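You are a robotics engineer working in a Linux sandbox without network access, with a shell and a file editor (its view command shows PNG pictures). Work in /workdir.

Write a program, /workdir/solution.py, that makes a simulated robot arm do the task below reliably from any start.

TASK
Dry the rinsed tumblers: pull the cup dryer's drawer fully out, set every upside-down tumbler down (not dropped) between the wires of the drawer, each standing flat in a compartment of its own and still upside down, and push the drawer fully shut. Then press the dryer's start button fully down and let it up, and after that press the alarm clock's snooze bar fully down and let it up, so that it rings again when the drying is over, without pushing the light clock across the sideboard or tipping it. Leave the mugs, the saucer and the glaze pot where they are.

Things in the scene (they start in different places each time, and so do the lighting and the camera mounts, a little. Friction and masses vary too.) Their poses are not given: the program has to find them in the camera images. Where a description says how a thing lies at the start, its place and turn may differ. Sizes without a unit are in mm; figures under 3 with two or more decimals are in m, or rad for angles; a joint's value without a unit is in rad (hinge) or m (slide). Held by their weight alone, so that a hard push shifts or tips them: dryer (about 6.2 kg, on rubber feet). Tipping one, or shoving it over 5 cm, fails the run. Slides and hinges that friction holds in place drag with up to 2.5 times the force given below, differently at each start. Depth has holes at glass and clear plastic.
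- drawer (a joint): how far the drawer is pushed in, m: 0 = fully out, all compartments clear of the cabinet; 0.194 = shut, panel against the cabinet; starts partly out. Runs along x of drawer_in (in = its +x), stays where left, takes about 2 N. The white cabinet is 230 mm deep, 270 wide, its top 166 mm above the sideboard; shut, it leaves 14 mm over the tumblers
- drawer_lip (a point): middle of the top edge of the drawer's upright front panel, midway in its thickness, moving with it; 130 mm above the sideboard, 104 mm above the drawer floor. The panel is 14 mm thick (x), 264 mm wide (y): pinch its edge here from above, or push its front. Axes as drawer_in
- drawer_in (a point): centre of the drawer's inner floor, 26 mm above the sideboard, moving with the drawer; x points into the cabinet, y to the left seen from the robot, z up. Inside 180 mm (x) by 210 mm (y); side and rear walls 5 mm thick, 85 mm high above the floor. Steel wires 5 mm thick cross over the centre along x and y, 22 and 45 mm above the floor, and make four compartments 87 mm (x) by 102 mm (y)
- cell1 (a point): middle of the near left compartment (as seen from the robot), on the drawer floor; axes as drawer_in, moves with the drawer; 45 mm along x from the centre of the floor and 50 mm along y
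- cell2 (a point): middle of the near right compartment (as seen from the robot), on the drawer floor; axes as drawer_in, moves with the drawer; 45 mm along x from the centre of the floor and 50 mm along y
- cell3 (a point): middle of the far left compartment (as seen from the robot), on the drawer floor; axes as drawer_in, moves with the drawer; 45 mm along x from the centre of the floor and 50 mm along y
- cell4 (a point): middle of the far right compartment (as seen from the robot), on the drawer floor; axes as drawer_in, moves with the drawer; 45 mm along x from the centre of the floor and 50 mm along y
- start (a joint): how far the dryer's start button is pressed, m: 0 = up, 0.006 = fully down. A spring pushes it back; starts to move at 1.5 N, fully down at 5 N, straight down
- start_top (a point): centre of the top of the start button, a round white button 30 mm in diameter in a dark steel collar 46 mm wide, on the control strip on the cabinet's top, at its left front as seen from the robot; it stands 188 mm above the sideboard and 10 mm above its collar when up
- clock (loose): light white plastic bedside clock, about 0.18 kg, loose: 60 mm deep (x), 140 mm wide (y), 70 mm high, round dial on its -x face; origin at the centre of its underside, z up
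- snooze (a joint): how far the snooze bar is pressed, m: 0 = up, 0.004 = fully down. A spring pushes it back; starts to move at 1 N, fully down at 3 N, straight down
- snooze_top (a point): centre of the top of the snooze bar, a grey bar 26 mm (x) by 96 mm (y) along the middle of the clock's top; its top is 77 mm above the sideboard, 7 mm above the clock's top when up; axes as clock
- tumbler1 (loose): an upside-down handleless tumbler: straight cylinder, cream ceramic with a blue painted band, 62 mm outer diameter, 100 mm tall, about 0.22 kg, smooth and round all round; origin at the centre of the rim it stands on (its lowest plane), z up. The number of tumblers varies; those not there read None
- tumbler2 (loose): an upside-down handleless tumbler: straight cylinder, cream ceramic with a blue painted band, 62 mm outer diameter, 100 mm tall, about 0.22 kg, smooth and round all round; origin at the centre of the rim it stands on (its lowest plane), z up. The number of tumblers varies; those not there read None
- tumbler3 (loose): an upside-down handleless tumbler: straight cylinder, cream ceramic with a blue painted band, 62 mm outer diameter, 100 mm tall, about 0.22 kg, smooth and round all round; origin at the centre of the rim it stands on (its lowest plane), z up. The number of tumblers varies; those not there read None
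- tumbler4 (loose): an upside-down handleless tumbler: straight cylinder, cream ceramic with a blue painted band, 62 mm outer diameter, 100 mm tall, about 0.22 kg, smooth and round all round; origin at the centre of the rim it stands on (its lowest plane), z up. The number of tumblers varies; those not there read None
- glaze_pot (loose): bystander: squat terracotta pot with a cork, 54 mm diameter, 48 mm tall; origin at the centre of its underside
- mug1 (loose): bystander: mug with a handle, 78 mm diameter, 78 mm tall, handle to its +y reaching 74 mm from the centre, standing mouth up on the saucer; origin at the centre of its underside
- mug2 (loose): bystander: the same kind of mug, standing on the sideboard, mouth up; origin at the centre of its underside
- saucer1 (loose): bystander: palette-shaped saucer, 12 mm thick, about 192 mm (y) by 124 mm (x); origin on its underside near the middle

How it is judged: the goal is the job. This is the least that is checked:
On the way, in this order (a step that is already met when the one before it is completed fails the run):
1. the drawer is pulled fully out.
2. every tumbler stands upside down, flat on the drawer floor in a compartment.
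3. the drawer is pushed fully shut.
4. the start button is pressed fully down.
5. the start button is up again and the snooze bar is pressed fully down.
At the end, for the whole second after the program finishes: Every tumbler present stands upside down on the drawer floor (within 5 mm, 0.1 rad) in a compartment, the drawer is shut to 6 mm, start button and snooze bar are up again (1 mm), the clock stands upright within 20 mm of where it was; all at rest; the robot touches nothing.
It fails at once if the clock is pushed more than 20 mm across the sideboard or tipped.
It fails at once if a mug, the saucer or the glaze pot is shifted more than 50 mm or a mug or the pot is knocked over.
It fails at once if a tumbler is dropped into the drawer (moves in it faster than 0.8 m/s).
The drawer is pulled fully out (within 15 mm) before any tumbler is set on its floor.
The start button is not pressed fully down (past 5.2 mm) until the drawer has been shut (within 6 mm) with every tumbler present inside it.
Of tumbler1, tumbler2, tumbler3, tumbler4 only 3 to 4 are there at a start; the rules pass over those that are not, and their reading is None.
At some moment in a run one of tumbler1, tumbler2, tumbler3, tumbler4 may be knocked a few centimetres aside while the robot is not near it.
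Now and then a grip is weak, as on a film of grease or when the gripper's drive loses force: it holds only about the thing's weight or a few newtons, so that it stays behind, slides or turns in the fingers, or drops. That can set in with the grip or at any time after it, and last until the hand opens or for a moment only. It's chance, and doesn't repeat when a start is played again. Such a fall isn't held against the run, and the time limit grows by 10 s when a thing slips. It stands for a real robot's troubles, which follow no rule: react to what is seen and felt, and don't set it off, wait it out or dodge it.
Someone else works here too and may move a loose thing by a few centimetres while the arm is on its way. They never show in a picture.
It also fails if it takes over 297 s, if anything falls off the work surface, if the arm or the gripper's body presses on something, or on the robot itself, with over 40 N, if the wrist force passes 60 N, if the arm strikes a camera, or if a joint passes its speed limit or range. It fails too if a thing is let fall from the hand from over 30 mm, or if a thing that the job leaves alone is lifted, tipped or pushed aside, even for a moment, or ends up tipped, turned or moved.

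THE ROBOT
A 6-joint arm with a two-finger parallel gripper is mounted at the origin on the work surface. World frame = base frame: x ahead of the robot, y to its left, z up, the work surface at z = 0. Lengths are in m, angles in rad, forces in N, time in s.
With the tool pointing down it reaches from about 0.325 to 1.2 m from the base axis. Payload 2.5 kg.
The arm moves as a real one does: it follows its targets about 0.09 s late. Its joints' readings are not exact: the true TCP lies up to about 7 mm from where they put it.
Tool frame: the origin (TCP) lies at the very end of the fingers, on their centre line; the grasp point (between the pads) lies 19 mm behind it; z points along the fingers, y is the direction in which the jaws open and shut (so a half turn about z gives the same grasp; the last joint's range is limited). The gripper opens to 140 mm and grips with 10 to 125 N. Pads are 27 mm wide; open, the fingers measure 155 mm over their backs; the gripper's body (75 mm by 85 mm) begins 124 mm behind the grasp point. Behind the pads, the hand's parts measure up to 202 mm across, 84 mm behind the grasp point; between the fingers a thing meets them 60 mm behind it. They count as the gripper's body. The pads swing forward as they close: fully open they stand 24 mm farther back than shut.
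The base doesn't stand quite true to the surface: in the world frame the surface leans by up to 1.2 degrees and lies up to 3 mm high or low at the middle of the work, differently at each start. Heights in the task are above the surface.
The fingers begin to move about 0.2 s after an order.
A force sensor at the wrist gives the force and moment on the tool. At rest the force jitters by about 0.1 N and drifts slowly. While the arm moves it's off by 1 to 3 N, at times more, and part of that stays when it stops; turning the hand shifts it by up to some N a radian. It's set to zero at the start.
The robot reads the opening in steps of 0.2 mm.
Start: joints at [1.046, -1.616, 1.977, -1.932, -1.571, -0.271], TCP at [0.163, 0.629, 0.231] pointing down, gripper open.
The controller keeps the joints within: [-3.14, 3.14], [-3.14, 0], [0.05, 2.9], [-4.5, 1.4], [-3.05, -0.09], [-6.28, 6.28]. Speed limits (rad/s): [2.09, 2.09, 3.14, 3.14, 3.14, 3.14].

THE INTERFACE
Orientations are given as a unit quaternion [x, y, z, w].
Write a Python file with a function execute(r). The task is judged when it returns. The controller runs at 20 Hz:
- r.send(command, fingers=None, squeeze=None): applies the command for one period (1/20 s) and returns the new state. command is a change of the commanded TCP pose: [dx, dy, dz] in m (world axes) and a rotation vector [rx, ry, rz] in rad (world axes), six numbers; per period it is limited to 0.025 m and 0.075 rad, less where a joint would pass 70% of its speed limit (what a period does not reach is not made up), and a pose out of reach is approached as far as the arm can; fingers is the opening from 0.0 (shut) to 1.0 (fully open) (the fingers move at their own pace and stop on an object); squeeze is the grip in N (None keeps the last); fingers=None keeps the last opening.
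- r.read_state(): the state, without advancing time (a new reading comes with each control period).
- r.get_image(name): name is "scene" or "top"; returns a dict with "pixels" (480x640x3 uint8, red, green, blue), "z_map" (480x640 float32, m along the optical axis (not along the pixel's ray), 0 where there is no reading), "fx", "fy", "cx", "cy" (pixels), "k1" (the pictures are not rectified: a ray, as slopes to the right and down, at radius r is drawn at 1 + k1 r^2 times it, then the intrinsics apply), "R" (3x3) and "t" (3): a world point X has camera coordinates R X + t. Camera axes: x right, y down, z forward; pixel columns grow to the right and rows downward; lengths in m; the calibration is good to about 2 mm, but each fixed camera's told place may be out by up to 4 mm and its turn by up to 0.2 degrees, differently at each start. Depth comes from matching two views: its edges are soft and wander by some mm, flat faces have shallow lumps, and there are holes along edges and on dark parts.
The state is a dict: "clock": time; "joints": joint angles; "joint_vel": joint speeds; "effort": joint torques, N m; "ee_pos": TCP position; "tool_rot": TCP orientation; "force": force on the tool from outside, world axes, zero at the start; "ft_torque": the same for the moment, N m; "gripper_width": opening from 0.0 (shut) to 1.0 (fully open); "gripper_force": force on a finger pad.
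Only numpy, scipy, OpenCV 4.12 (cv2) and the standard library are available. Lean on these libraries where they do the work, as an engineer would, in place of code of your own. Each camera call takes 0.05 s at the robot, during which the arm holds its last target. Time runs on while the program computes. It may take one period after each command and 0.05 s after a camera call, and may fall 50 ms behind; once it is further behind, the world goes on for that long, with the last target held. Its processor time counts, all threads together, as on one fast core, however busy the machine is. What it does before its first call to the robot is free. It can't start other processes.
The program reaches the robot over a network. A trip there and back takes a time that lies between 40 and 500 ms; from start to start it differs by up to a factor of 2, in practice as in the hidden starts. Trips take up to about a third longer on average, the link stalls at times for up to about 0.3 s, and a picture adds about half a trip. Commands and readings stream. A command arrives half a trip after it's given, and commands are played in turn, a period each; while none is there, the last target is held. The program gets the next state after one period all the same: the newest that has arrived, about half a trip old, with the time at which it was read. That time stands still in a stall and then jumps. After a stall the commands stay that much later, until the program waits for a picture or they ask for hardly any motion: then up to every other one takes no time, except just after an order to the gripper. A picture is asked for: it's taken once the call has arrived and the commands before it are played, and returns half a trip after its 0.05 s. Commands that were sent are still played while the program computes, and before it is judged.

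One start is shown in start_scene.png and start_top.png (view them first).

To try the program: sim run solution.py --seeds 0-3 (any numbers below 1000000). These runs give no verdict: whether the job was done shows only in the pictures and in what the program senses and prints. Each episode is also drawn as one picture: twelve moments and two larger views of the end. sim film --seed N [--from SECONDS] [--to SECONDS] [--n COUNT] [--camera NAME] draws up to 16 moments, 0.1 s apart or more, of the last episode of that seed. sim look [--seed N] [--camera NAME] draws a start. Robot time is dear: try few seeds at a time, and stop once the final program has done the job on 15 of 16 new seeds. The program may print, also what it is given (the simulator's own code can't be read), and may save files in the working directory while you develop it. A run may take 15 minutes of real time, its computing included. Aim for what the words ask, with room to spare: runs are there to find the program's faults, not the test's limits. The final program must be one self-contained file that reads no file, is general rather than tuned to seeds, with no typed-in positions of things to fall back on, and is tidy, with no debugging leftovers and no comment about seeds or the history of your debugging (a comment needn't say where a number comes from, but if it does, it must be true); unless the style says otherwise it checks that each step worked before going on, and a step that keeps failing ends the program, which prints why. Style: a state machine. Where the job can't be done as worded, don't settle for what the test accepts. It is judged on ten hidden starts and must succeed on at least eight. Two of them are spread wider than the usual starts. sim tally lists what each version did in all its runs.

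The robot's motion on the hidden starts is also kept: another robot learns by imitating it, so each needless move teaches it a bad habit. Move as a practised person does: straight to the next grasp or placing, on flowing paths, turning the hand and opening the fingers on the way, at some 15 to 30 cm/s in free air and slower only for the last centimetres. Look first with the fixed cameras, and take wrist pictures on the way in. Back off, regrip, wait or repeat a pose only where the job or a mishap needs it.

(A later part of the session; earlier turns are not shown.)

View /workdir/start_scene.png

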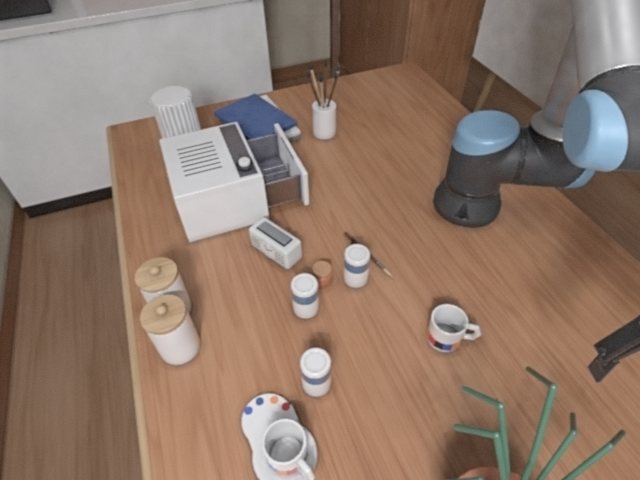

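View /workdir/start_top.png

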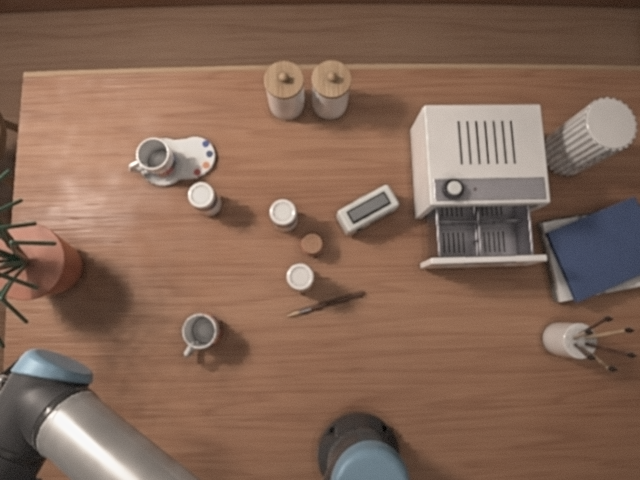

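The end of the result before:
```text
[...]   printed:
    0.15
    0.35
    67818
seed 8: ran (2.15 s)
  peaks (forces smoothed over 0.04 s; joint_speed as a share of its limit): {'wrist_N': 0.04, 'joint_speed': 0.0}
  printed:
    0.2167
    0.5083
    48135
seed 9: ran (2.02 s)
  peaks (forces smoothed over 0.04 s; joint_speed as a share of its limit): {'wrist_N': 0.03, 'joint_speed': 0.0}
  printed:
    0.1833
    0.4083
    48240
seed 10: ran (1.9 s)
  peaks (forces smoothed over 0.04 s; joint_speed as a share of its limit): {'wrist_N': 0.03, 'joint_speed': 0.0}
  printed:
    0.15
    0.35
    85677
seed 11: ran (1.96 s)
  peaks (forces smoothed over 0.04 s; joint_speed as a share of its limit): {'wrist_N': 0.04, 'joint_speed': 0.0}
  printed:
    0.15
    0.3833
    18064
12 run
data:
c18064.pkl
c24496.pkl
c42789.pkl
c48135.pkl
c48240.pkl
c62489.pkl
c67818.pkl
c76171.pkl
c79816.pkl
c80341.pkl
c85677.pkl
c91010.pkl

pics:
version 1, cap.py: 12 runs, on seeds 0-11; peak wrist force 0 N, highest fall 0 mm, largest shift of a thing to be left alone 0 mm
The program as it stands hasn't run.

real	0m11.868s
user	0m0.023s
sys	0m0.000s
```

```bash
cd /workdir; i=0; for h in 80341 79816 62489 24496 91010 42789 76171 67818 48135 48240 85677 18064; do mv data/c$h.pkl data/s$i.pkl; i=$((i+1)); done
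cat > v.py <<'E'
import pickle,numpy as np,cv2
np.set_printoptions(precision=4,suppress=True)
D=[pickle.load(open(f'data/s{i}.pkl','rb')) for i in range(12)]
print(D[0]['s'])
for n in('top','scene'):
    for d in D[:5]:
        c=d[n];print(n,c['fx'],c['fy'],c['cx'],c['cy'],c['k1'],-np.array(c['R']).T@c['t'],np.array(c['R'])[2])
    for h in (0,1):
        cv2.imwrite(f'{n}{h}.png',np.vstack([np.hstack([D[h*6+j*3+i][n]['pixels'][...,::-1] for i in range(3)]) for j in range(2)]))
E
python3 v.py
```

View /workdir/top0.png

View /workdir/top1.png

View /workdir/scene0.png

```text
{'clock': 0.0, 'joints': array([ 1.046 , -1.6163,  1.9774, -1.9319, -1.5708, -0.271 ]), 'joint_vel': array([ 0.0004, -0.0002, -0.0006, -0.0006, -0.0005,  0.0003]), 'effort': array([  0.0843, -40.7262, -44.3689,  -4.2565,  -0.0204,   0.0116]), 'ee_pos': array([0.1632, 0.6292, 0.2312]), 'tool_rot': array([ 0.7909,  0.6119, -0.    ,  0.    ]), 'force': array([0., 0., 0.]), 'ft_torque': array([-0.0001, -0.0013,  0.0008]), 'gripper_force': 0.0, 'gripper_width': 1.0005}
top 519.7927838270613 519.7927838270613 320.1190972305318 234.5909599743593 -0.07140447849362122 [0.3279 0.0646 1.2677] [ 0.1438  0.0081 -0.9896]
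top 519.7927838270613 519.7927838270613 320.1190972305318 234.5909599743593 -0.07140447849362122 [0.3338 0.0899 1.2904] [ 0.1364 -0.0017 -0.9907]
top 519.7927838270613 519.7927838270613 320.1190972305318 234.5909599743593 -0.07140447849362122 [0.3176 0.0885 1.2899] [ 0.151  -0.0113 -0.9885]
top 519.7927838270613 519.7927838270613 320.1190972305318 234.5909599743593 -0.07140447849362122 [0.3098 0.0821 1.2866] [ 0.138   0.0168 -0.9903]
top 519.7927838270613 519.7927838270613 320.1190972305318 234.5909599743593 -0.07140447849362122 [0.3283 0.0803 1.2971] [ 0.1433  0.0119 -0.9896]
scene 445.064567008266 445.064567008266 321.2231016728193 239.57730853480462 0.0009373980051150165 [0.7231 0.7304 0.923 ] [-0.2314 -0.6079 -0.7595]
scene 445.064567008266 445.064567008266 321.2231016728193 239.57730853480462 0.0009373980051150165 [0.7391 0.7196 0.8718] [-0.2544 -0.6129 -0.7481]
scene 445.064567008266 445.064567008266 321.2231016728193 239.57730853480462 0.0009373980051150165 [0.7395 0.7326 0.9103] [-0.2306 -0.6206 -0.7494]
scene 445.064567008266 445.064567008266 321.2231016728193 239.57730853480462 0.0009373980051150165 [0.7233 0.7241 0.9083] [-0.2205 -0.6161 -0.7561]
scene 445.064567008266 445.064567008266 321.2231016728193 239.57730853480462 0.0009373980051150165 [0.7496 0.7582 0.8976] [-0.2651 -0.6242 -0.7349]
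```

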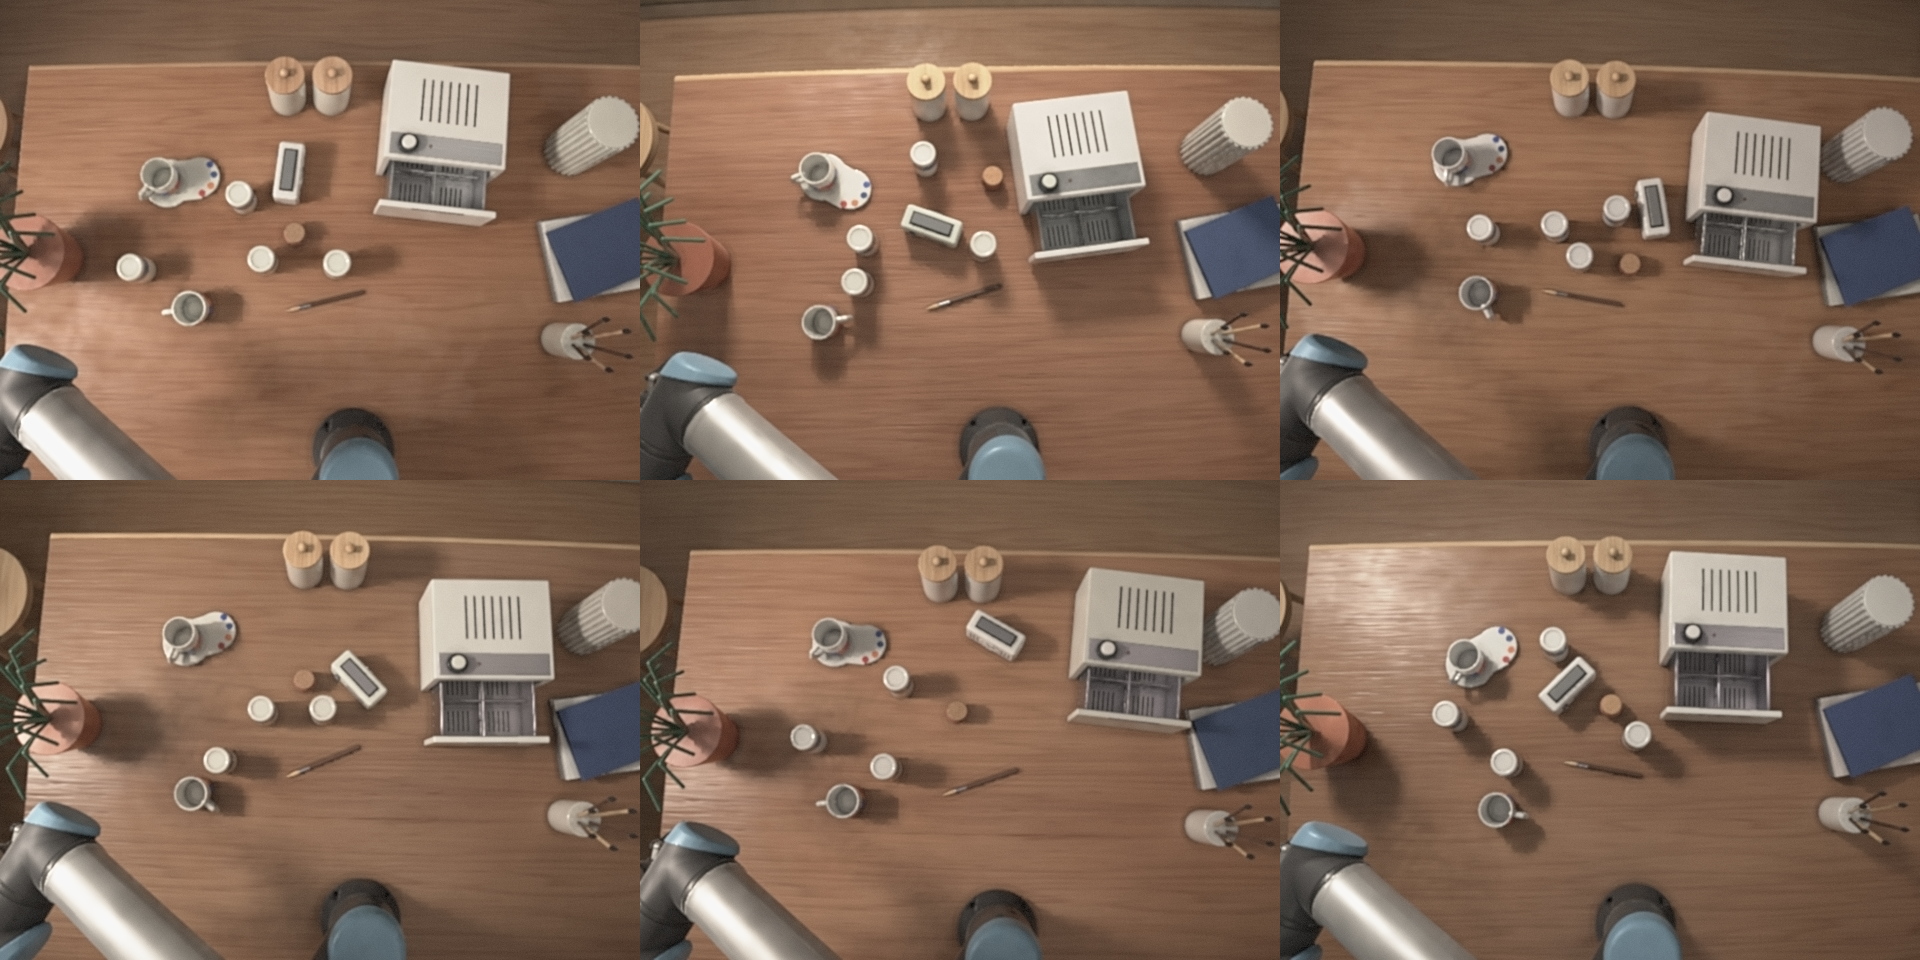

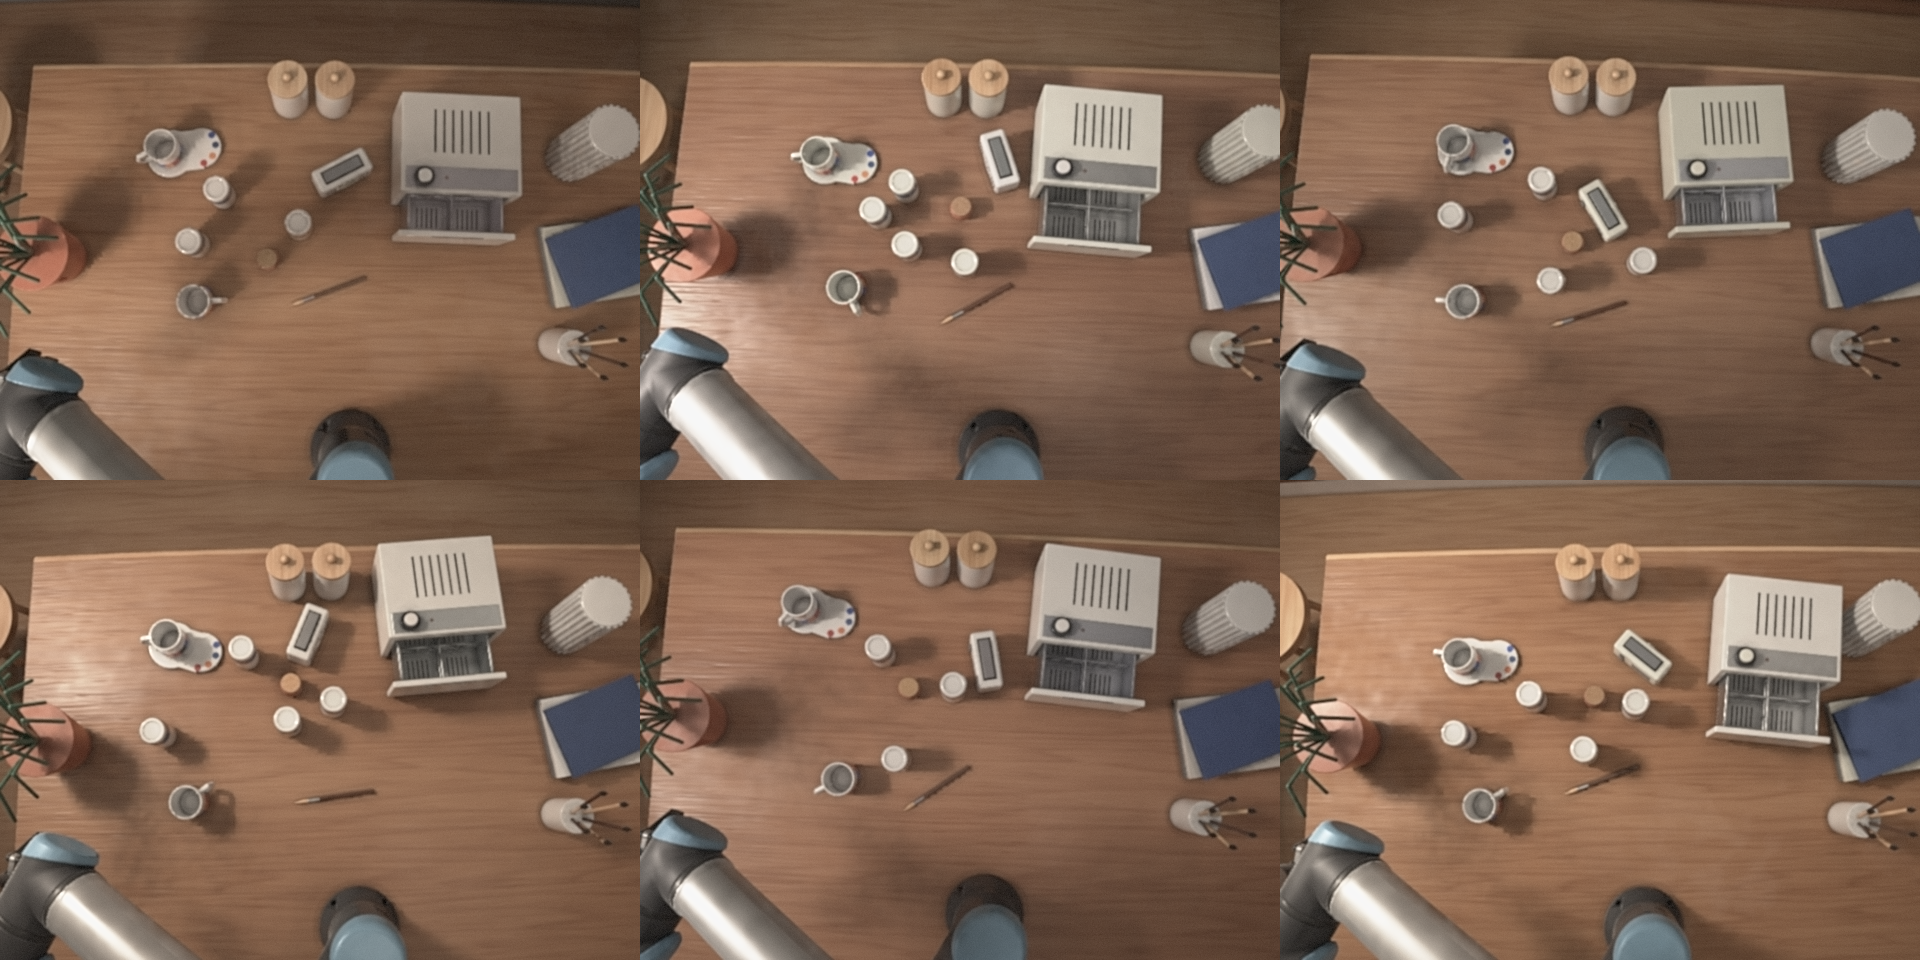

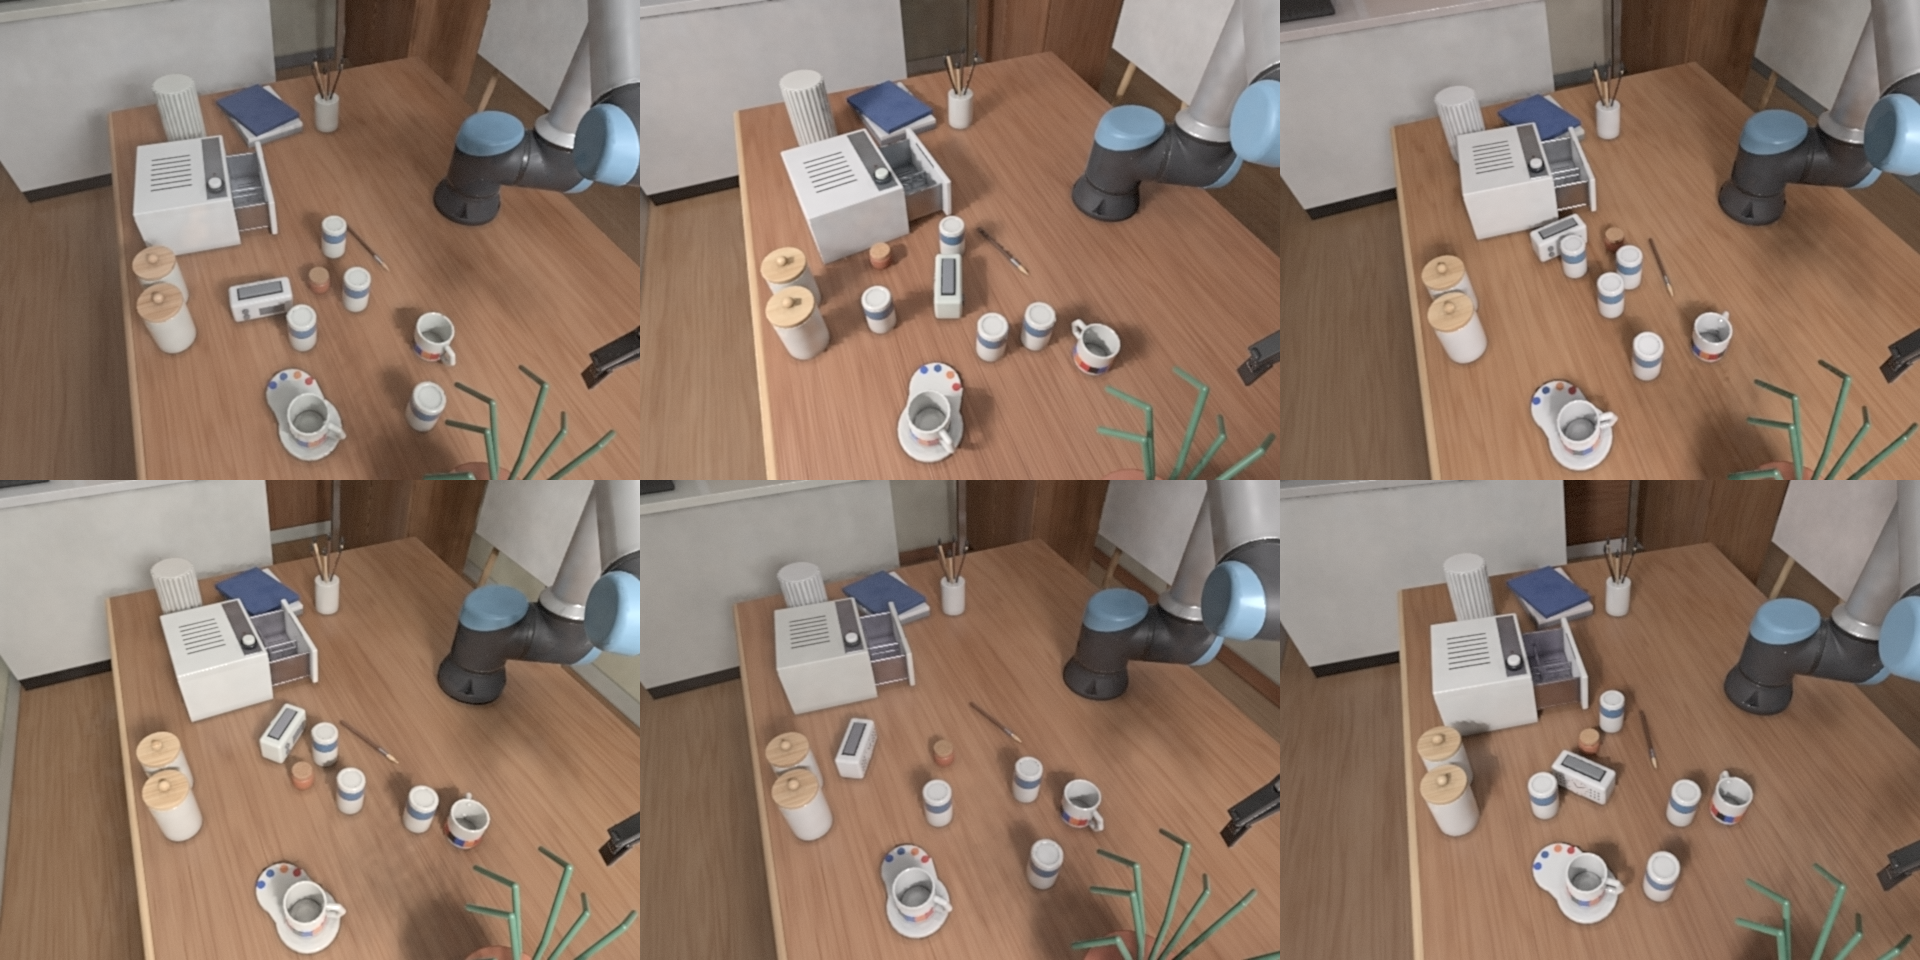

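```bash
cd /workdir; cat > lib.py <<'E'
import pickle,numpy as np,cv2
np.set_printoptions(precision=4,suppress=True,linewidth=160)
def load(i): return pickle.load(open(f'data/s{i}.pkl','rb'))
def cloud(c):
    v,u=np.mgrid[:480,:640]
    xd=(u-c['cx'])/c['fx'];yd=(v-c['cy'])/c['fy'];x,y=xd,yd
    for _ in range(6):
        s=1+c['k1']*(x*x+y*y);x,y=xd/s,yd/s
    z=c['z_map'];P=np.dstack([x*z,y*z,z])
    return (P-c['t'])@np.array(c['R']),z>0
def plane(P,ok):
    Q=P[ok];Q=Q[(abs(Q[:,2])<.03)&(Q[:,0]>.15)&(Q[:,0]<.85)&(abs(Q[:,1])<.55)]
    A=np.c_[Q[:,:2],np.ones(len(Q))];m=np.ones(len(Q),bool)
    for t in(.01,.005,.004,.004):
        p=np.linalg.lstsq(A[m],Q[m,2],rcond=None)[0];e=Q[:,2]-A@p;m=abs(e)<t
    return p,e[m].std()
E
cat > v.py <<'E'
from lib import *
for i in range(12):
    d=load(i);print(i,[plane(*cloud(d[n])) for n in('top','top2','scene')])
d=load(2);o=[]
for n in('top','scene'):
    P,ok=cloud(d[n]);p,_=plane(P,ok);h=P[...,2]-P[...,:2]@p[:2]-p[2]
    im=cv2.applyColorMap(np.clip((h+.01)/.21*255,0,255).astype('u1'),cv2.COLORMAP_TURBO);im[~ok]=0
    sl=np.s_[90:330,140:560] if n=='top' else np.s_[110:350,100:520]
    o.append(np.hstack([cv2.resize(a[sl],None,fx=2.3,fy=2.3,interpolation=cv2.INTER_NEAREST) for a in(im,d[n]['pixels'][...,::-1])]))
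cv2.imwrite('a.png',np.vstack(o))
E
python3 v.py
```

View /workdir/a.png

```text
0 [(array([-0.0002,  0.0121,  0.0035]), np.float64(0.0020110060927558226)), (array([0.0002, 0.0124, 0.0033]), np.float64(0.0020183402377138408)), (array([-0.0044,  0.0134,  0.006 ]), np.float64(0.0017862896895419842))]
1 [(array([-0.0174,  0.0025,  0.0042]), np.float64(0.0020285249978684965)), (array([-0.0174,  0.0025,  0.0044]), np.float64(0.002041463346582068)), (array([-0.0158,  0.0009,  0.0014]), np.float64(0.0017264503717970303))]
2 [(array([ 0.0066,  0.0137, -0.001 ]), np.float64(0.0020267638417798134)), (array([ 0.0067,  0.0137, -0.001 ]), np.float64(0.0020225037034244577)), (array([ 0.004 ,  0.0181, -0.0106]), np.float64(0.0017551218963827119))]
3 [(array([ 0.0197,  0.0036, -0.0102]), np.float64(0.0020326675588207424)), (array([ 0.02  ,  0.0038, -0.0104]), np.float64(0.002029314699244411)), (array([ 0.0208,  0.0046, -0.0144]), np.float64(0.0017560953607994878))]
4 [(array([-0.0128, -0.0043,  0.0035]), np.float64(0.002029756526254514)), (array([-0.0123, -0.0043,  0.0032]), np.float64(0.0020402617845148097)), (array([-0.0139, -0.0022,  0.0118]), np.float64(0.0017665164683264012))]
5 [(array([-0.0006,  0.0176, -0.0029]), np.float64(0.002023299659064498)), (array([-0.0005,  0.0175, -0.0029]), np.float64(0.002030847978100606)), (array([-0.0027,  0.0158,  0.0014]), np.float64(0.0017463285702287918))]
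6 [(array([-0.0138, -0.0001,  0.0079]), np.float64(0.0020207596078775023)), (array([-0.014 , -0.    ,  0.0079]), np.float64(0.002025432910728629)), (array([-0.0125,  0.0032,  0.0136]), np.float64(0.0017629965836107432))]
7 [(array([ 0.0121,  0.0155, -0.0043]), np.float64(0.002021825269105591)), (array([ 0.0118,  0.0153, -0.0042]), np.float64(0.002018501247348256)), (array([ 0.0068,  0.0167, -0.0053]), np.float64(0.001732634713657387))]
8 [(array([-0.0071, -0.0013,  0.0015]), np.float64(0.002022740853434401)), (array([-0.0074, -0.0012,  0.0017]), np.float64(0.0020195910941790867)), (array([-0.0056, -0.0042,  0.0051]), np.float64(0.001733920337424596))]
9 [(array([-0.0129, -0.0074,  0.0088]), np.float64(0.002024882151808442)), (array([-0.0124, -0.0074,  0.0086]), np.float64(0.002027474280937516)), (array([-0.0129, -0.0042,  0.0033]), np.float64(0.001761714596085126))]
10 [(array([-0.0142,  0.01  ,  0.0037]), np.float64(0.002039288330276525)), (array([-0.0142,  0.0099,  0.0036]), np.float64(0.002044462145268277)), (array([-0.0109,  0.0081,  0.0071]), np.float64(0.0017663770542649861))]
11 [(array([ 0.0057, -0.0077, -0.0065]), np.float64(0.002035135967800008)), (array([ 0.0052, -0.0074, -0.0063]), np.float64(0.0020310765014039654)), (array([ 0.0052, -0.0072, -0.0063]), np.float64(0.0017628916104957845))]
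```

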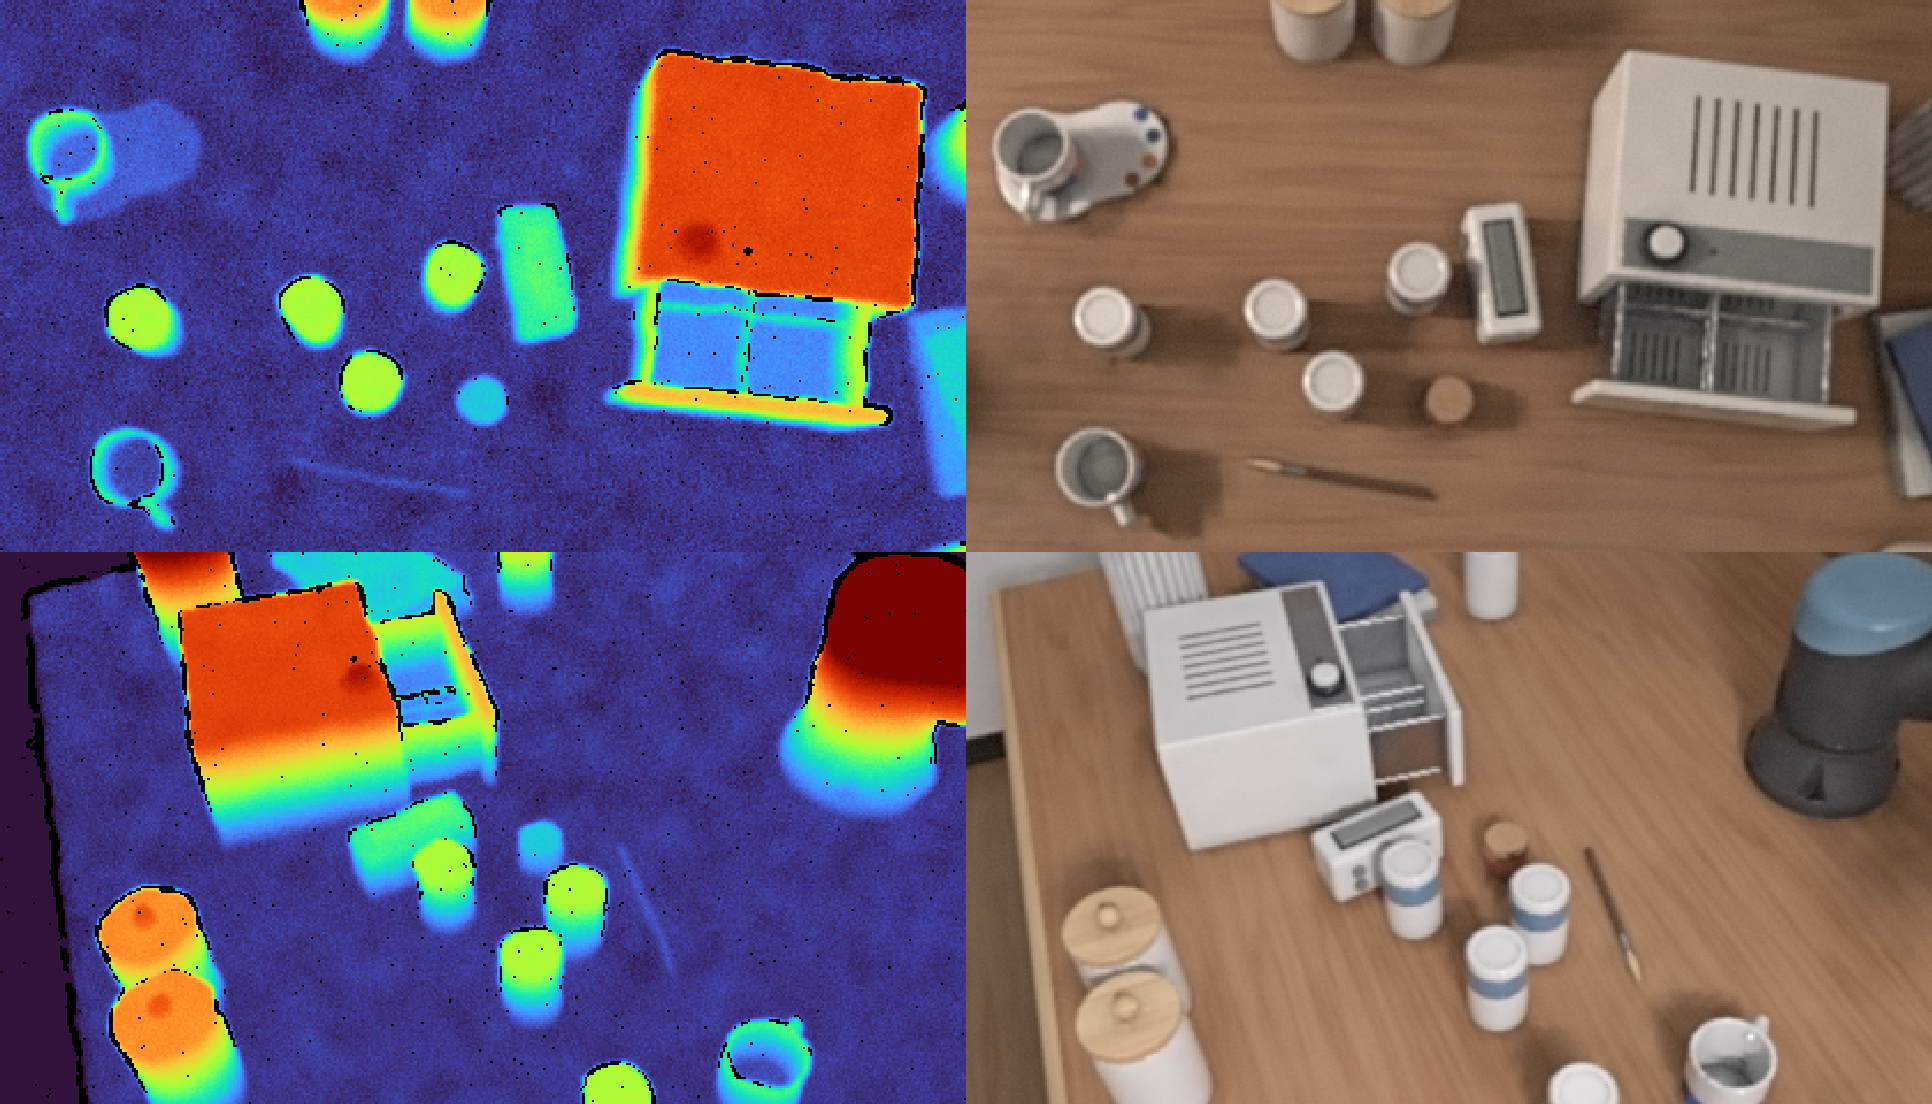

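```bash
cd /workdir; cat > p1.py <<'E'
"""Load the cup dryer, start it and press the alarm clock's snooze bar.

Everything is planned in the board frame: x and y as in the world, z the height above the sideboard.
Things are found by their height in the depth maps and then outlined in the colour pictures.
"""
from dataclasses import dataclass

import cv2
import numpy as np
from scipy import ndimage
from scipy.spatial.transform import Rotation

# Sizes of the things, m.
TUMBLER_R, TUMBLER_H = 0.031, 0.100
CABINET, CABINET_H = (0.230, 0.270), 0.166
PANEL, PANEL_H = (0.014, 0.264), 0.130
INSIDE, FLOOR_H, WALL_H = (0.180, 0.210), 0.026, 0.111
TRAVEL = 0.194
BUTTON_R, BUTTON_H = 0.015, 0.188
CLOCK, CLOCK_H = (0.060, 0.140), 0.070
BAR, BAR_H = (0.026, 0.096), 0.077


class Failure(Exception):
    """The job cannot go on."""


# ---------------------------------------------------------------- geometry

def turn(yaw):
    c, s = np.cos(yaw), np.sin(yaw)
    return np.array([[c, -s], [s, c]])


def at(xy, z):
    """Point(s) xy at height z."""
    xy = np.asarray(xy, float)
    return np.concatenate([xy, np.full(xy.shape[:-1] + (1,), z)], -1)


def nearest_half_turn(yaw, reference):
    return reference + (yaw - reference + np.pi / 2) % np.pi - np.pi / 2


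def distance(a, b):
    return np.linalg.norm(np.asarray(a) - b, axis=-1)


@dataclass
class Pose:
    """Place and turn on the sideboard."""
    xy: np.ndarray
    yaw: float = 0.0

    def to_board(self, local):
        return np.asarray(local) @ turn(self.yaw).T + self.xy

    def to_local(self, xy):
        return (xy - self.xy) @ turn(self.yaw)


def circle(radius):
    """Outline: points and outward normals."""
    angle = np.linspace(0, 2 * np.pi, 40, endpoint=False)
    normals = np.c_[np.cos(angle), np.sin(angle)]
    return radius * normals, normals


def rectangle(size):
    """Outline without its corners: points and outward normals."""
    normals = np.repeat([[1., 0], [-1, 0], [0, 1], [0, -1]], 20, axis=0)
    along = np.tile(np.linspace(-0.8, 0.8, 20), 4)[:, None] * normals[:, ::-1]
    return (normals + along) * size / 2, normals


def bounding_box(points):
    """Pose (x along the short side) and size of the smallest rectangle round the points."""
    centre, size, angle = cv2.minAreaRect(np.float32(points[:, :2] * 1000))
    yaw = np.radians(angle) + (np.pi / 2 if size[0] > size[1] else 0)
    return Pose(np.array(centre) / 1000, nearest_half_turn(yaw, 0)), np.sort(size) / 1000


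# ---------------------------------------------------------------- seeing

class Camera:
    """A fixed camera, placed in the board frame by the sideboard that it sees."""

    def __init__(self, image):
        self.focal = np.array([image["fx"], image["fy"]])
        self.centre = np.array([image["cx"], image["cy"]])
        self.k1 = image["k1"]
        rows, cols = np.indices(image["z_map"].shape, np.float32)
        x, y = (cols - np.float32(image["cx"])) / np.float32(image["fx"]), (rows - np.float32(image["cy"])) / np.float32(image["fy"])
        drawn, stretch = np.float32(self.k1) * (x * x + y * y), 1
        for _ in range(4):
            stretch = 1 + drawn / stretch ** 2
        self.rays = np.dstack([x / stretch, y / stretch, np.ones_like(x)])
        self.axes = np.array(image["R"], float).T
        self.place = -self.axes @ image["t"]
        self.plane = self._fit_sideboard(image["z_map"])
        lean = lean_of(self.plane)
        self.axes, self.place = lean.T @ self.axes, lean.T @ (self.place - [0, 0, self.plane[2]])

    def _fit_sideboard(self, depth):
        """Coefficients of z = a x + b y + c."""
        p = (self.rays[::5, ::5] * depth[::5, ::5, None]).reshape(-1, 3) @ self.axes.T + self.place
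        p = p[(abs(p[:, 2]) < 0.03) & (p[:, 0] > 0.15) & (distance(p[:, :2], 0) < 0.95)]
        design, near = at(p[:, :2], 1), slice(None)
        for limit in (0.010, 0.005, 0.004, 0.004):
            plane = np.linalg.lstsq(design[near], p[near, 2], rcond=None)[0]
            near = abs(design @ plane - p[:, 2]) < limit
        return plane

    def shift(self, pose):
        """Move the camera along the sideboard."""
        self.place[:2] = pose.to_board(self.place[:2])
        self.axes[:2] = turn(pose.yaw) @ self.axes[:2]

    def project(self, points):
        """Pixels and depths of board points."""
        p = (points - self.place) @ self.axes
        slope = p[..., :2] / p[..., 2:]
        slope = slope * (1 + self.k1 * (slope ** 2).sum(-1, keepdims=True))
        return slope * self.focal + self.centre, p[..., 2]


def lean_of(plane):
    """Rotation from the board frame to the world."""
    return Rotation.from_rotvec([plane[1], -plane[0], 0]).as_matrix()


class View:
    """One picture, with a board point for each pixel (NaN in depth holes)."""

    def __init__(self, camera, image):
        self.camera = camera
        self.colour = image["pixels"]
        self.whiteness = np.float32(self.colour[..., 2])  # blue sets white off best against wood
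        self.depth = cv2.medianBlur(image["z_map"], 3)
        self.depth[self.depth == 0] = np.nan
        self.points = cv2.transform(camera.rays * self.depth[..., None], np.c_[camera.axes, camera.place])

    def patches(self, low, high, least=40):
        """The points of each connected patch between two heights."""
        z = self.points[..., 2]
        count, labels, stats, _ = cv2.connectedComponentsWithStats(np.uint8((z > low) & (z < high)), connectivity=4)
        for label in range(1, count):
            x, y, w, h, area = stats[label]
            if area >= least:
                yield self.points[y:y + h, x:x + w][labels[y:y + h, x:x + w] == label]

    def sample(self, layer, points, order=1):
        pixels, _ = self.camera.project(points)
        return ndimage.map_coordinates(layer, [pixels[..., 1], pixels[..., 0]], order=order, cval=np.nan)

    def share_at_height(self, points, tolerance):
        """The share of the points at which a surface is seen."""
        return np.mean(abs(self.sample(self.points[..., 2], points, 0) - points[:, 2]) < tolerance)

    def trace(self, outline, height, pose, sign=1, span=0.006):
        """Fit a level outline, whiter inside (sign 1) or outside (-1), to the colour edges near a pose."""
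        points, normals = outline
        steps = np.arange(-span - 0.001, span + 0.0011, 0.0005)
        design = np.c_[normals, points[:, 0] * normals[:, 1] - points[:, 1] * normals[:, 0], np.ones(len(points))]
        for _ in range(2):
            lines = pose.to_board(points[:, None] + steps[:, None] * normals[:, None])
            profile = self.sample(self.whiteness, at(lines, height))
            fall = np.nan_to_num(sign * (profile[:, :-4] - profile[:, 4:]))
            edge = steps[2:-2][fall.argmax(1)]
            weight = strength = np.clip(fall.max(1) / 20, 0, 1)
            for _ in range(5):
                a = design * weight[:, None]
                fit = np.linalg.solve(a.T @ design + np.diag([0.1, 0.1, 1e-4, 2]), a.T @ edge)
                weight = strength / (1 + ((design @ fit - edge) / 0.001) ** 2)
            pose = Pose(pose.to_board(fit[:2]), pose.yaw + fit[2])
        self.dbg=(fit[3],weight.mean())
        return pose

    def tumblers(self, base=0.0):
        """Centres of the tumblers that stand upside down at a height."""
        top, found = base + TUMBLER_H, []
        for patch in self.patches(top - 0.008, top + 0.015):
            box, size = bounding_box(patch)
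            if size[0] < 0.045 or size[1] > 0.080 or abs(np.median(patch[:, 2]) - top) > 0.007:
                continue
            if self.share_at_height(at(box.to_board(circle(0.012)[0]), top), 0.010) > 0.8:
                found.append(self.trace(circle(TUMBLER_R - 0.001), top - 0.001, box).xy)
                if DBG: print('  t',found[-1],(found[-1]-box.xy)*1e3,size,np.median(patch[:,2]),np.array(self.dbg))
        return found

    def cabinet(self):
        for patch in self.patches(CABINET_H - 0.008, CABINET_H + 0.010, 1000):
            box, size = bounding_box(patch)
            if np.all(abs(size - CABINET) < 0.025):
                return self.trace(rectangle(CABINET), CABINET_H, box, span=0.008)
        return None

    def button(self, cabinet):
        """Centre of the start button: the bump on the left front quarter of the cabinet's top."""
        for patch in sorted(self.patches(CABINET_H + 0.009, BUTTON_H + 0.010, 25), key=len, reverse=True):
            xy = patch[:, :2].mean(0)
            x, y = cabinet.to_local(xy)
            if -CABINET[0] / 2 < x < 0 < y < CABINET[1] / 2:
                return self.trace(circle(BUTTON_R), BUTTON_H, Pose(xy), span=0.008).xy
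        return None

    def drawer_out(self, cabinet):
        """How far the drawer stands out from shut, or None if its panel is hidden."""
        z = self.points[..., 2]
        local = cabinet.to_local(self.points[abs(z - PANEL_H) < 0.007][:, :2])
        shut = -(CABINET[0] + PANEL[0]) / 2
        outs = np.arange(-0.011, TRAVEL + 0.03, 0.002)
        grid = np.histogram2d(shut - local[:, 0], local[:, 1], [outs, np.linspace(-0.5, 0.5, 23) * PANEL[1]])[0]
        cover = ndimage.uniform_filter1d(ndimage.maximum_filter1d(grid > 0, 2, axis=0).mean(1), 6)
        if cover.max() < 0.5:
            return None
        guess = Pose(cabinet.to_board([shut - outs[cover.argmax()], 0]), cabinet.yaw)
        if DBG: print('  out',outs[cover.argmax()],cover.max())
        return shut - cabinet.to_local(self.trace(rectangle(PANEL), PANEL_H, guess).xy)[0]

    def snooze_bar(self):
        for patch in self.patches(CLOCK_H - 0.008, BAR_H + 0.008, 300):
            box, size = bounding_box(patch)
            if DBG: print('  c',size)
            if np.all(abs(size - CLOCK) < 0.02):
                return self.trace(rectangle(np.add(BAR, 0.006)), BAR_H - 0.004, box, sign=-1, span=0.007)
        return None
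DBG=0
E
cat > v.py <<'E'
from lib import *
import p1,time
from p1 import *
for i in range(12):
    d=load(i);R={};p1.DBG=i<3
    for n in('top','scene'):
        t=time.time();c=Camera(d[n]);v=View(c,d[n]);T=v.tumblers();cab=v.cabinet();g=v.dbg;b=v.button(cab);o=v.drawer_out(cab);s=v.snooze_bar()
        print(i,n,len(T),cab.xy,round(cab.yaw,4),np.array(g),cab.to_local(b),round(o,4),s and round(s.yaw,3),np.array(v.dbg),round(time.time()-t,3));R[n]=T,cab,b,s
    A,B=R['top'],R['scene']
    print('   diffs',[ (1e3*(a-min(B[0],key=lambda b:distance(a,b)))).round(1).tolist() for a in A[0]],'cab',(1e3*(A[1].xy-B[1].xy)).round(1),'btn',(1e3*(A[2]-B[2])).round(1),'bar',A[3] and B[3] and (1e3*(A[3].xy-B[3].xy)).round(1))
E
python3 v.py
```

```text
  t [0.5942 0.2639] [-0.4303  1.3955] [0.0553 0.058 ] 0.09769267 [-0.    0.78]
  t [0.444  0.2106] [-0.2477  3.5435] [0.0543 0.0569] 0.09755514 [-0.0002  0.8457]
  t [0.434  0.0397] [-1.2999  1.7111] [0.0508 0.0571] 0.09753221 [0.0002 0.7658]
  t [0.4261 0.5089] [-0.3228  2.5299] [0.051  0.0553] 0.097074896 [-0.0002  0.7584]
  out 0.085 0.9924242424242425
  c [0.0579 0.1348]
0 top 4 [ 0.7563 -0.2062] -0.1164 [0.0032 0.4796] [-0.0791  0.0813] 0.0837 1.448 [0.0008 0.7375] 0.034
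  t [0.4271 0.0414] [2.4405 3.4425] [0.0555 0.0601] 0.09834211 [0.0022 0.4985]
  t [0.4371 0.212 ] [-0.2025  0.845 ] [0.0567 0.0573] 0.09746602 [0.0017 0.5256]
  t [0.5875 0.2653] [1.8115 3.1862] [0.0569 0.0584] 0.09757303 [0.0017 0.671 ]
  t [0.4188 0.5085] [0.909  2.1439] [0.0587 0.0621] 0.09821178 [0.0004 0.6232]
  out 0.08900000000000001 0.9393939393939394
  c [0.0261 1.1305]
  c [0.0191 0.4382]
  c [0.087  0.1578]
  c [0.0285 0.337 ]
  c [0.0622 0.1401]
0 scene 4 [ 0.7507 -0.2108] -0.1174 [0.0003 0.5063] [-0.0816  0.0871] 0.0874 1.448 [0.0006 0.732 ] 0.026
   diffs [[6.7, -1.4], [6.8, -1.4], [6.8, -1.7], [7.3, 0.4]] cab [5.7 4.5] btn [ 7.4 -1.6] bar [ 8.4 -0. ]
  t [0.6965 0.1736] [0.747  2.0858] [0.0531 0.0575] 0.09807856 [0.    0.833]
  t [0.4956 0.3231] [ 3.3077 -0.42  ] [0.0549 0.0574] 0.097855315 [-0.0001  0.8444]
  t [0.4759 0.0357] [1.6111 0.2062] [0.0561 0.0604] 0.09853635 [-0.      0.8353]
  t [0.3945 0.3344] [2.5953 0.3369] [0.0541 0.0554] 0.09798867 [-0.0001  0.8269]
  out 0.115 0.9696969696969697
  c [0.0816 0.0953]
  c [0.0616 0.1395]
1 top 4 [ 0.6902 -0.1834] 0.1087 [-0.0002  0.6714] [-0.083   0.0848] 0.1135 -0.358 [0.0008 0.7661] 0.025
  t [0.4786 0.0291] [0.6048 2.0713] [0.0559 0.0607] 0.09880468 [0.0008 0.5083]
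  t [0.6998 0.1681] [ 1.4118 -1.6682] [0.0567 0.0632] 0.09784195 [0.0008 0.5427]
  t [0.3981 0.331 ] [0.6407 2.1011] [0.0561 0.0587] 0.09786322 [0.0021 0.6674]
  t [0.4985 0.3177] [2.0554 0.182 ] [0.0544 0.0599] 0.09922905 [0.0011 0.5569]
  out 0.115 0.9848484848484849
  c [0.0241 1.0708]
  c [0.0317 0.4606]
  c [0.0864 0.1853]
  c [0.0783 0.1558]
1 scene 4 [ 0.6936 -0.1906] 0.1088 [0.0013 0.69  ] [-0.0815  0.0865] 0.1157 0.754 [0.    0.055] 0.022
   diffs [[-3.3, 5.6], [-2.9, 5.5], [-2.7, 6.6], [-3.6, 3.4]] cab [-3.4  7.2] btn [-4.7  5.4] bar [500.  123.6]
  t [0.5646 0.0392] [1.6355 1.5237] [0.0528 0.0579] 0.096460655 [0.0004 0.6581]
  t [0.5237 0.1848] [-2.8988  5.7534] [0.0544 0.0609] 0.0976129 [0.     0.7193]
  t [0.5123 0.3567] [0.1607 0.8963] [0.0583 0.0591] 0.09838949 [-0.0006  0.8182]
  t [0.4515 0.1245] [1.0014 2.7478] [0.0552 0.0582] 0.098391175 [-0.0001  0.772 ]
  out 0.099 0.9772727272727272
  c [0.0802 0.0994]
  c [0.0615 0.1352]
2 top 4 [ 0.6517 -0.2829] -0.0943 [0.0007 0.4967] [-0.08    0.0852] 0.0959 -1.411 [0.0006 0.7427] 0.019
  t [0.5593 0.046 ] [1.2754 4.5062] [0.059  0.0598] 0.097268045 [0.0021 0.3567]
  t [0.4464 0.1288] [5.6207 4.1716] [0.0573 0.0596] 0.09853903 [0.0025 0.5438]
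  t [0.5186 0.1898] [1.348  4.3698] [0.0547 0.0631] 0.09818975 [0.0022 0.487 ]
  t [0.507  0.3612] [ 1.6485 -0.0004] [0.0565 0.0574] 0.09909774 [0.0017 0.6491]
  out 0.099 0.9848484848484849
  c [0.024  1.1437]
  c [0.022  0.4338]
  c [0.0887 0.1623]
  c [0.0266 0.3505]
  c [0.098  0.1372]
  c [0.08   0.0878]
  c [0.0848 0.0967]
2 scene 4 [ 0.6469 -0.2835] -0.1015 [0.0002 0.4543] [-0.0812  0.0902] 0.0991 None [-0.0001  0.4668] 0.017
   diffs [[5.3, -6.8], [5.1, -5.0], [5.3, -4.5], [5.1, -4.3]] cab [4.9 0.6] btn [ 4.9 -5. ] bar None
3 top 3 [ 0.6714 -0.2784] 0.0247 [0.0004 0.5797] [-0.0806  0.0854] 0.1221 -0.801 [0.0008 0.9124] 0.018
3 scene 3 [ 0.6746 -0.277 ] 0.0224 [0.0007 0.5518] [-0.0814  0.0908] 0.1247 -0.801 [0.0009 0.8403] 0.019
   diffs [[-2.1, -4.3], [-2.3, -5.1], [-1.6, -4.5]] cab [-3.2 -1.4] btn [-2.5 -6.9] bar [-1.  -3.2]
4 top 3 [ 0.7127 -0.325 ] -0.1029 [0.0003 0.5061] [-0.0822  0.0857] 0.0979 -0.528 [0.0007 0.8383] 0.018
4 scene 3 [ 0.7162 -0.3176] -0.0999 [-0.0002  0.4613] [-0.0822  0.0886] 0.0979 0.899 [0.0002 0.0438] 0.017
   diffs [[-1.3, -5.8], [-1.5, -3.0], [-2.6, -4.4]] cab [-3.5 -7.4] btn [ -3.5 -10. ] bar [687.1 -30.3]
5 top 4 [ 0.734  -0.2133] -0.0537 [-0.0005  0.6282] [-0.0822  0.0847] 0.1252 0.77 [0.0007 0.864 ] 0.018
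5 scene 4 [ 0.7378 -0.2105] -0.0498 [0.0002 0.5204] [-0.0814  0.0882] 0.1266 0.775 [0.0004 0.8239] 0.02
   diffs [[-1.7, -3.7], [-1.4, -1.3], [-3.5, -3.8], [-2.8, -2.1]] cab [-3.8 -2.8] btn [-4.4 -5.9] bar [-2.  -1.5]
6 top 3 [ 0.7016 -0.2389] -0.0284 [0.0006 0.518 ] [-0.0806  0.0853] 0.0775 0.492 [0.0009 0.8583] 0.02
6 scene 3 [ 0.7084 -0.2285] -0.0258 [-0.0005  0.5425] [-0.0805  0.0892] 0.0782 0.496 [0.0005 0.8696] 0.019
   diffs [[-6.1, -7.2], [-7.1, -10.5], [-7.2, -5.5]] cab [ -6.8 -10.4] btn [ -6.7 -14. ] bar [-5.2 -7.8]
7 top 4 [ 0.7081 -0.207 ] -0.0562 [0.0014 0.4671] [-0.0785  0.0841] 0.1099 -1.256 [0.0006 0.7883] 0.02
7 scene 5 [ 0.7088 -0.2091] -0.066 [0.0005 0.5752] [-0.0816  0.0886] 0.1143 0.745 [-0.0004  0.05  ] 0.023
   diffs [[-0.3, -3.7], [-0.4, -3.9], [-0.3, -4.1], [0.9, -4.2]] cab [-0.8  2.1] btn [ 1.2 -3.4] bar [655.5 -22.2]
8 top 4 [ 0.7239 -0.2165] 0.0704 [0.0005 0.515 ] [-0.0815  0.0852] 0.0847 -1.013 [0.001  0.8507] 0.019
8 scene 4 [ 0.7269 -0.2118] 0.0662 [-0.0003  0.554 ] [-0.0809  0.0893] 0.0848 -1.01 [0.0007 0.8302] 0.02
   diffs [[-3.1, -5.1], [-3.8, -3.3], [-4.3, -5.4], [-3.9, -4.0]] cab [-3.  -4.7] btn [-3.6 -9.2] bar [-2.9 -3.9]
9 top 4 [ 0.7872 -0.2025] 0.0674 [-0.0006  0.6141] [-0.0822  0.0847] 0.0921 1.167 [0.0007 0.7652] 0.02
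9 scene 4 [ 0.7817 -0.2016] 0.0652 [0.0005 0.5355] [-0.0811  0.0896] 0.0934 0.847 [-0.0001  0.067 ] 0.018
   diffs [[6.8, -4.1], [5.8, -4.4], [6.4, -4.4], [6.1, -3.7]] cab [ 5.5 -0.9] btn [ 4.6 -6.1] bar [687.8  73. ]
10 top 3 [ 0.7429 -0.2377] -0.0781 [0.0017 0.4157] [-0.0795  0.0847] 0.1005 -1.386 [0.0007 0.7394] 0.021
10 scene 3 [ 0.7465 -0.2319] -0.0805 [0.0002 0.5733] [-0.0809  0.0879] 0.1027 None [-0.0003  0.5243] 0.019
   diffs [[-1.8, -6.1], [-2.7, -8.5], [-2.5, -5.6]] cab [-3.6 -5.8] btn [-2.6 -9.2] bar None
11 top 4 [ 0.6841 -0.3202] -0.1089 [0.0001 0.5633] [-0.0821  0.0853] 0.1211 -0.701 [0.0006 0.9145] 0.022
11 scene 4 [ 0.6871 -0.3197] -0.116 [0.0003 0.4447] [-0.0819  0.0874] 0.1214 -0.703 [0.0005 0.8584] 0.019
   diffs [[-3.4, -1.0], [-3.5, -2.5], [-3.8, 0.2], [-3.9, -1.6]] cab [-3.  -0.5] btn [-4.1 -3.1] bar [-2.8 -0.3]
```

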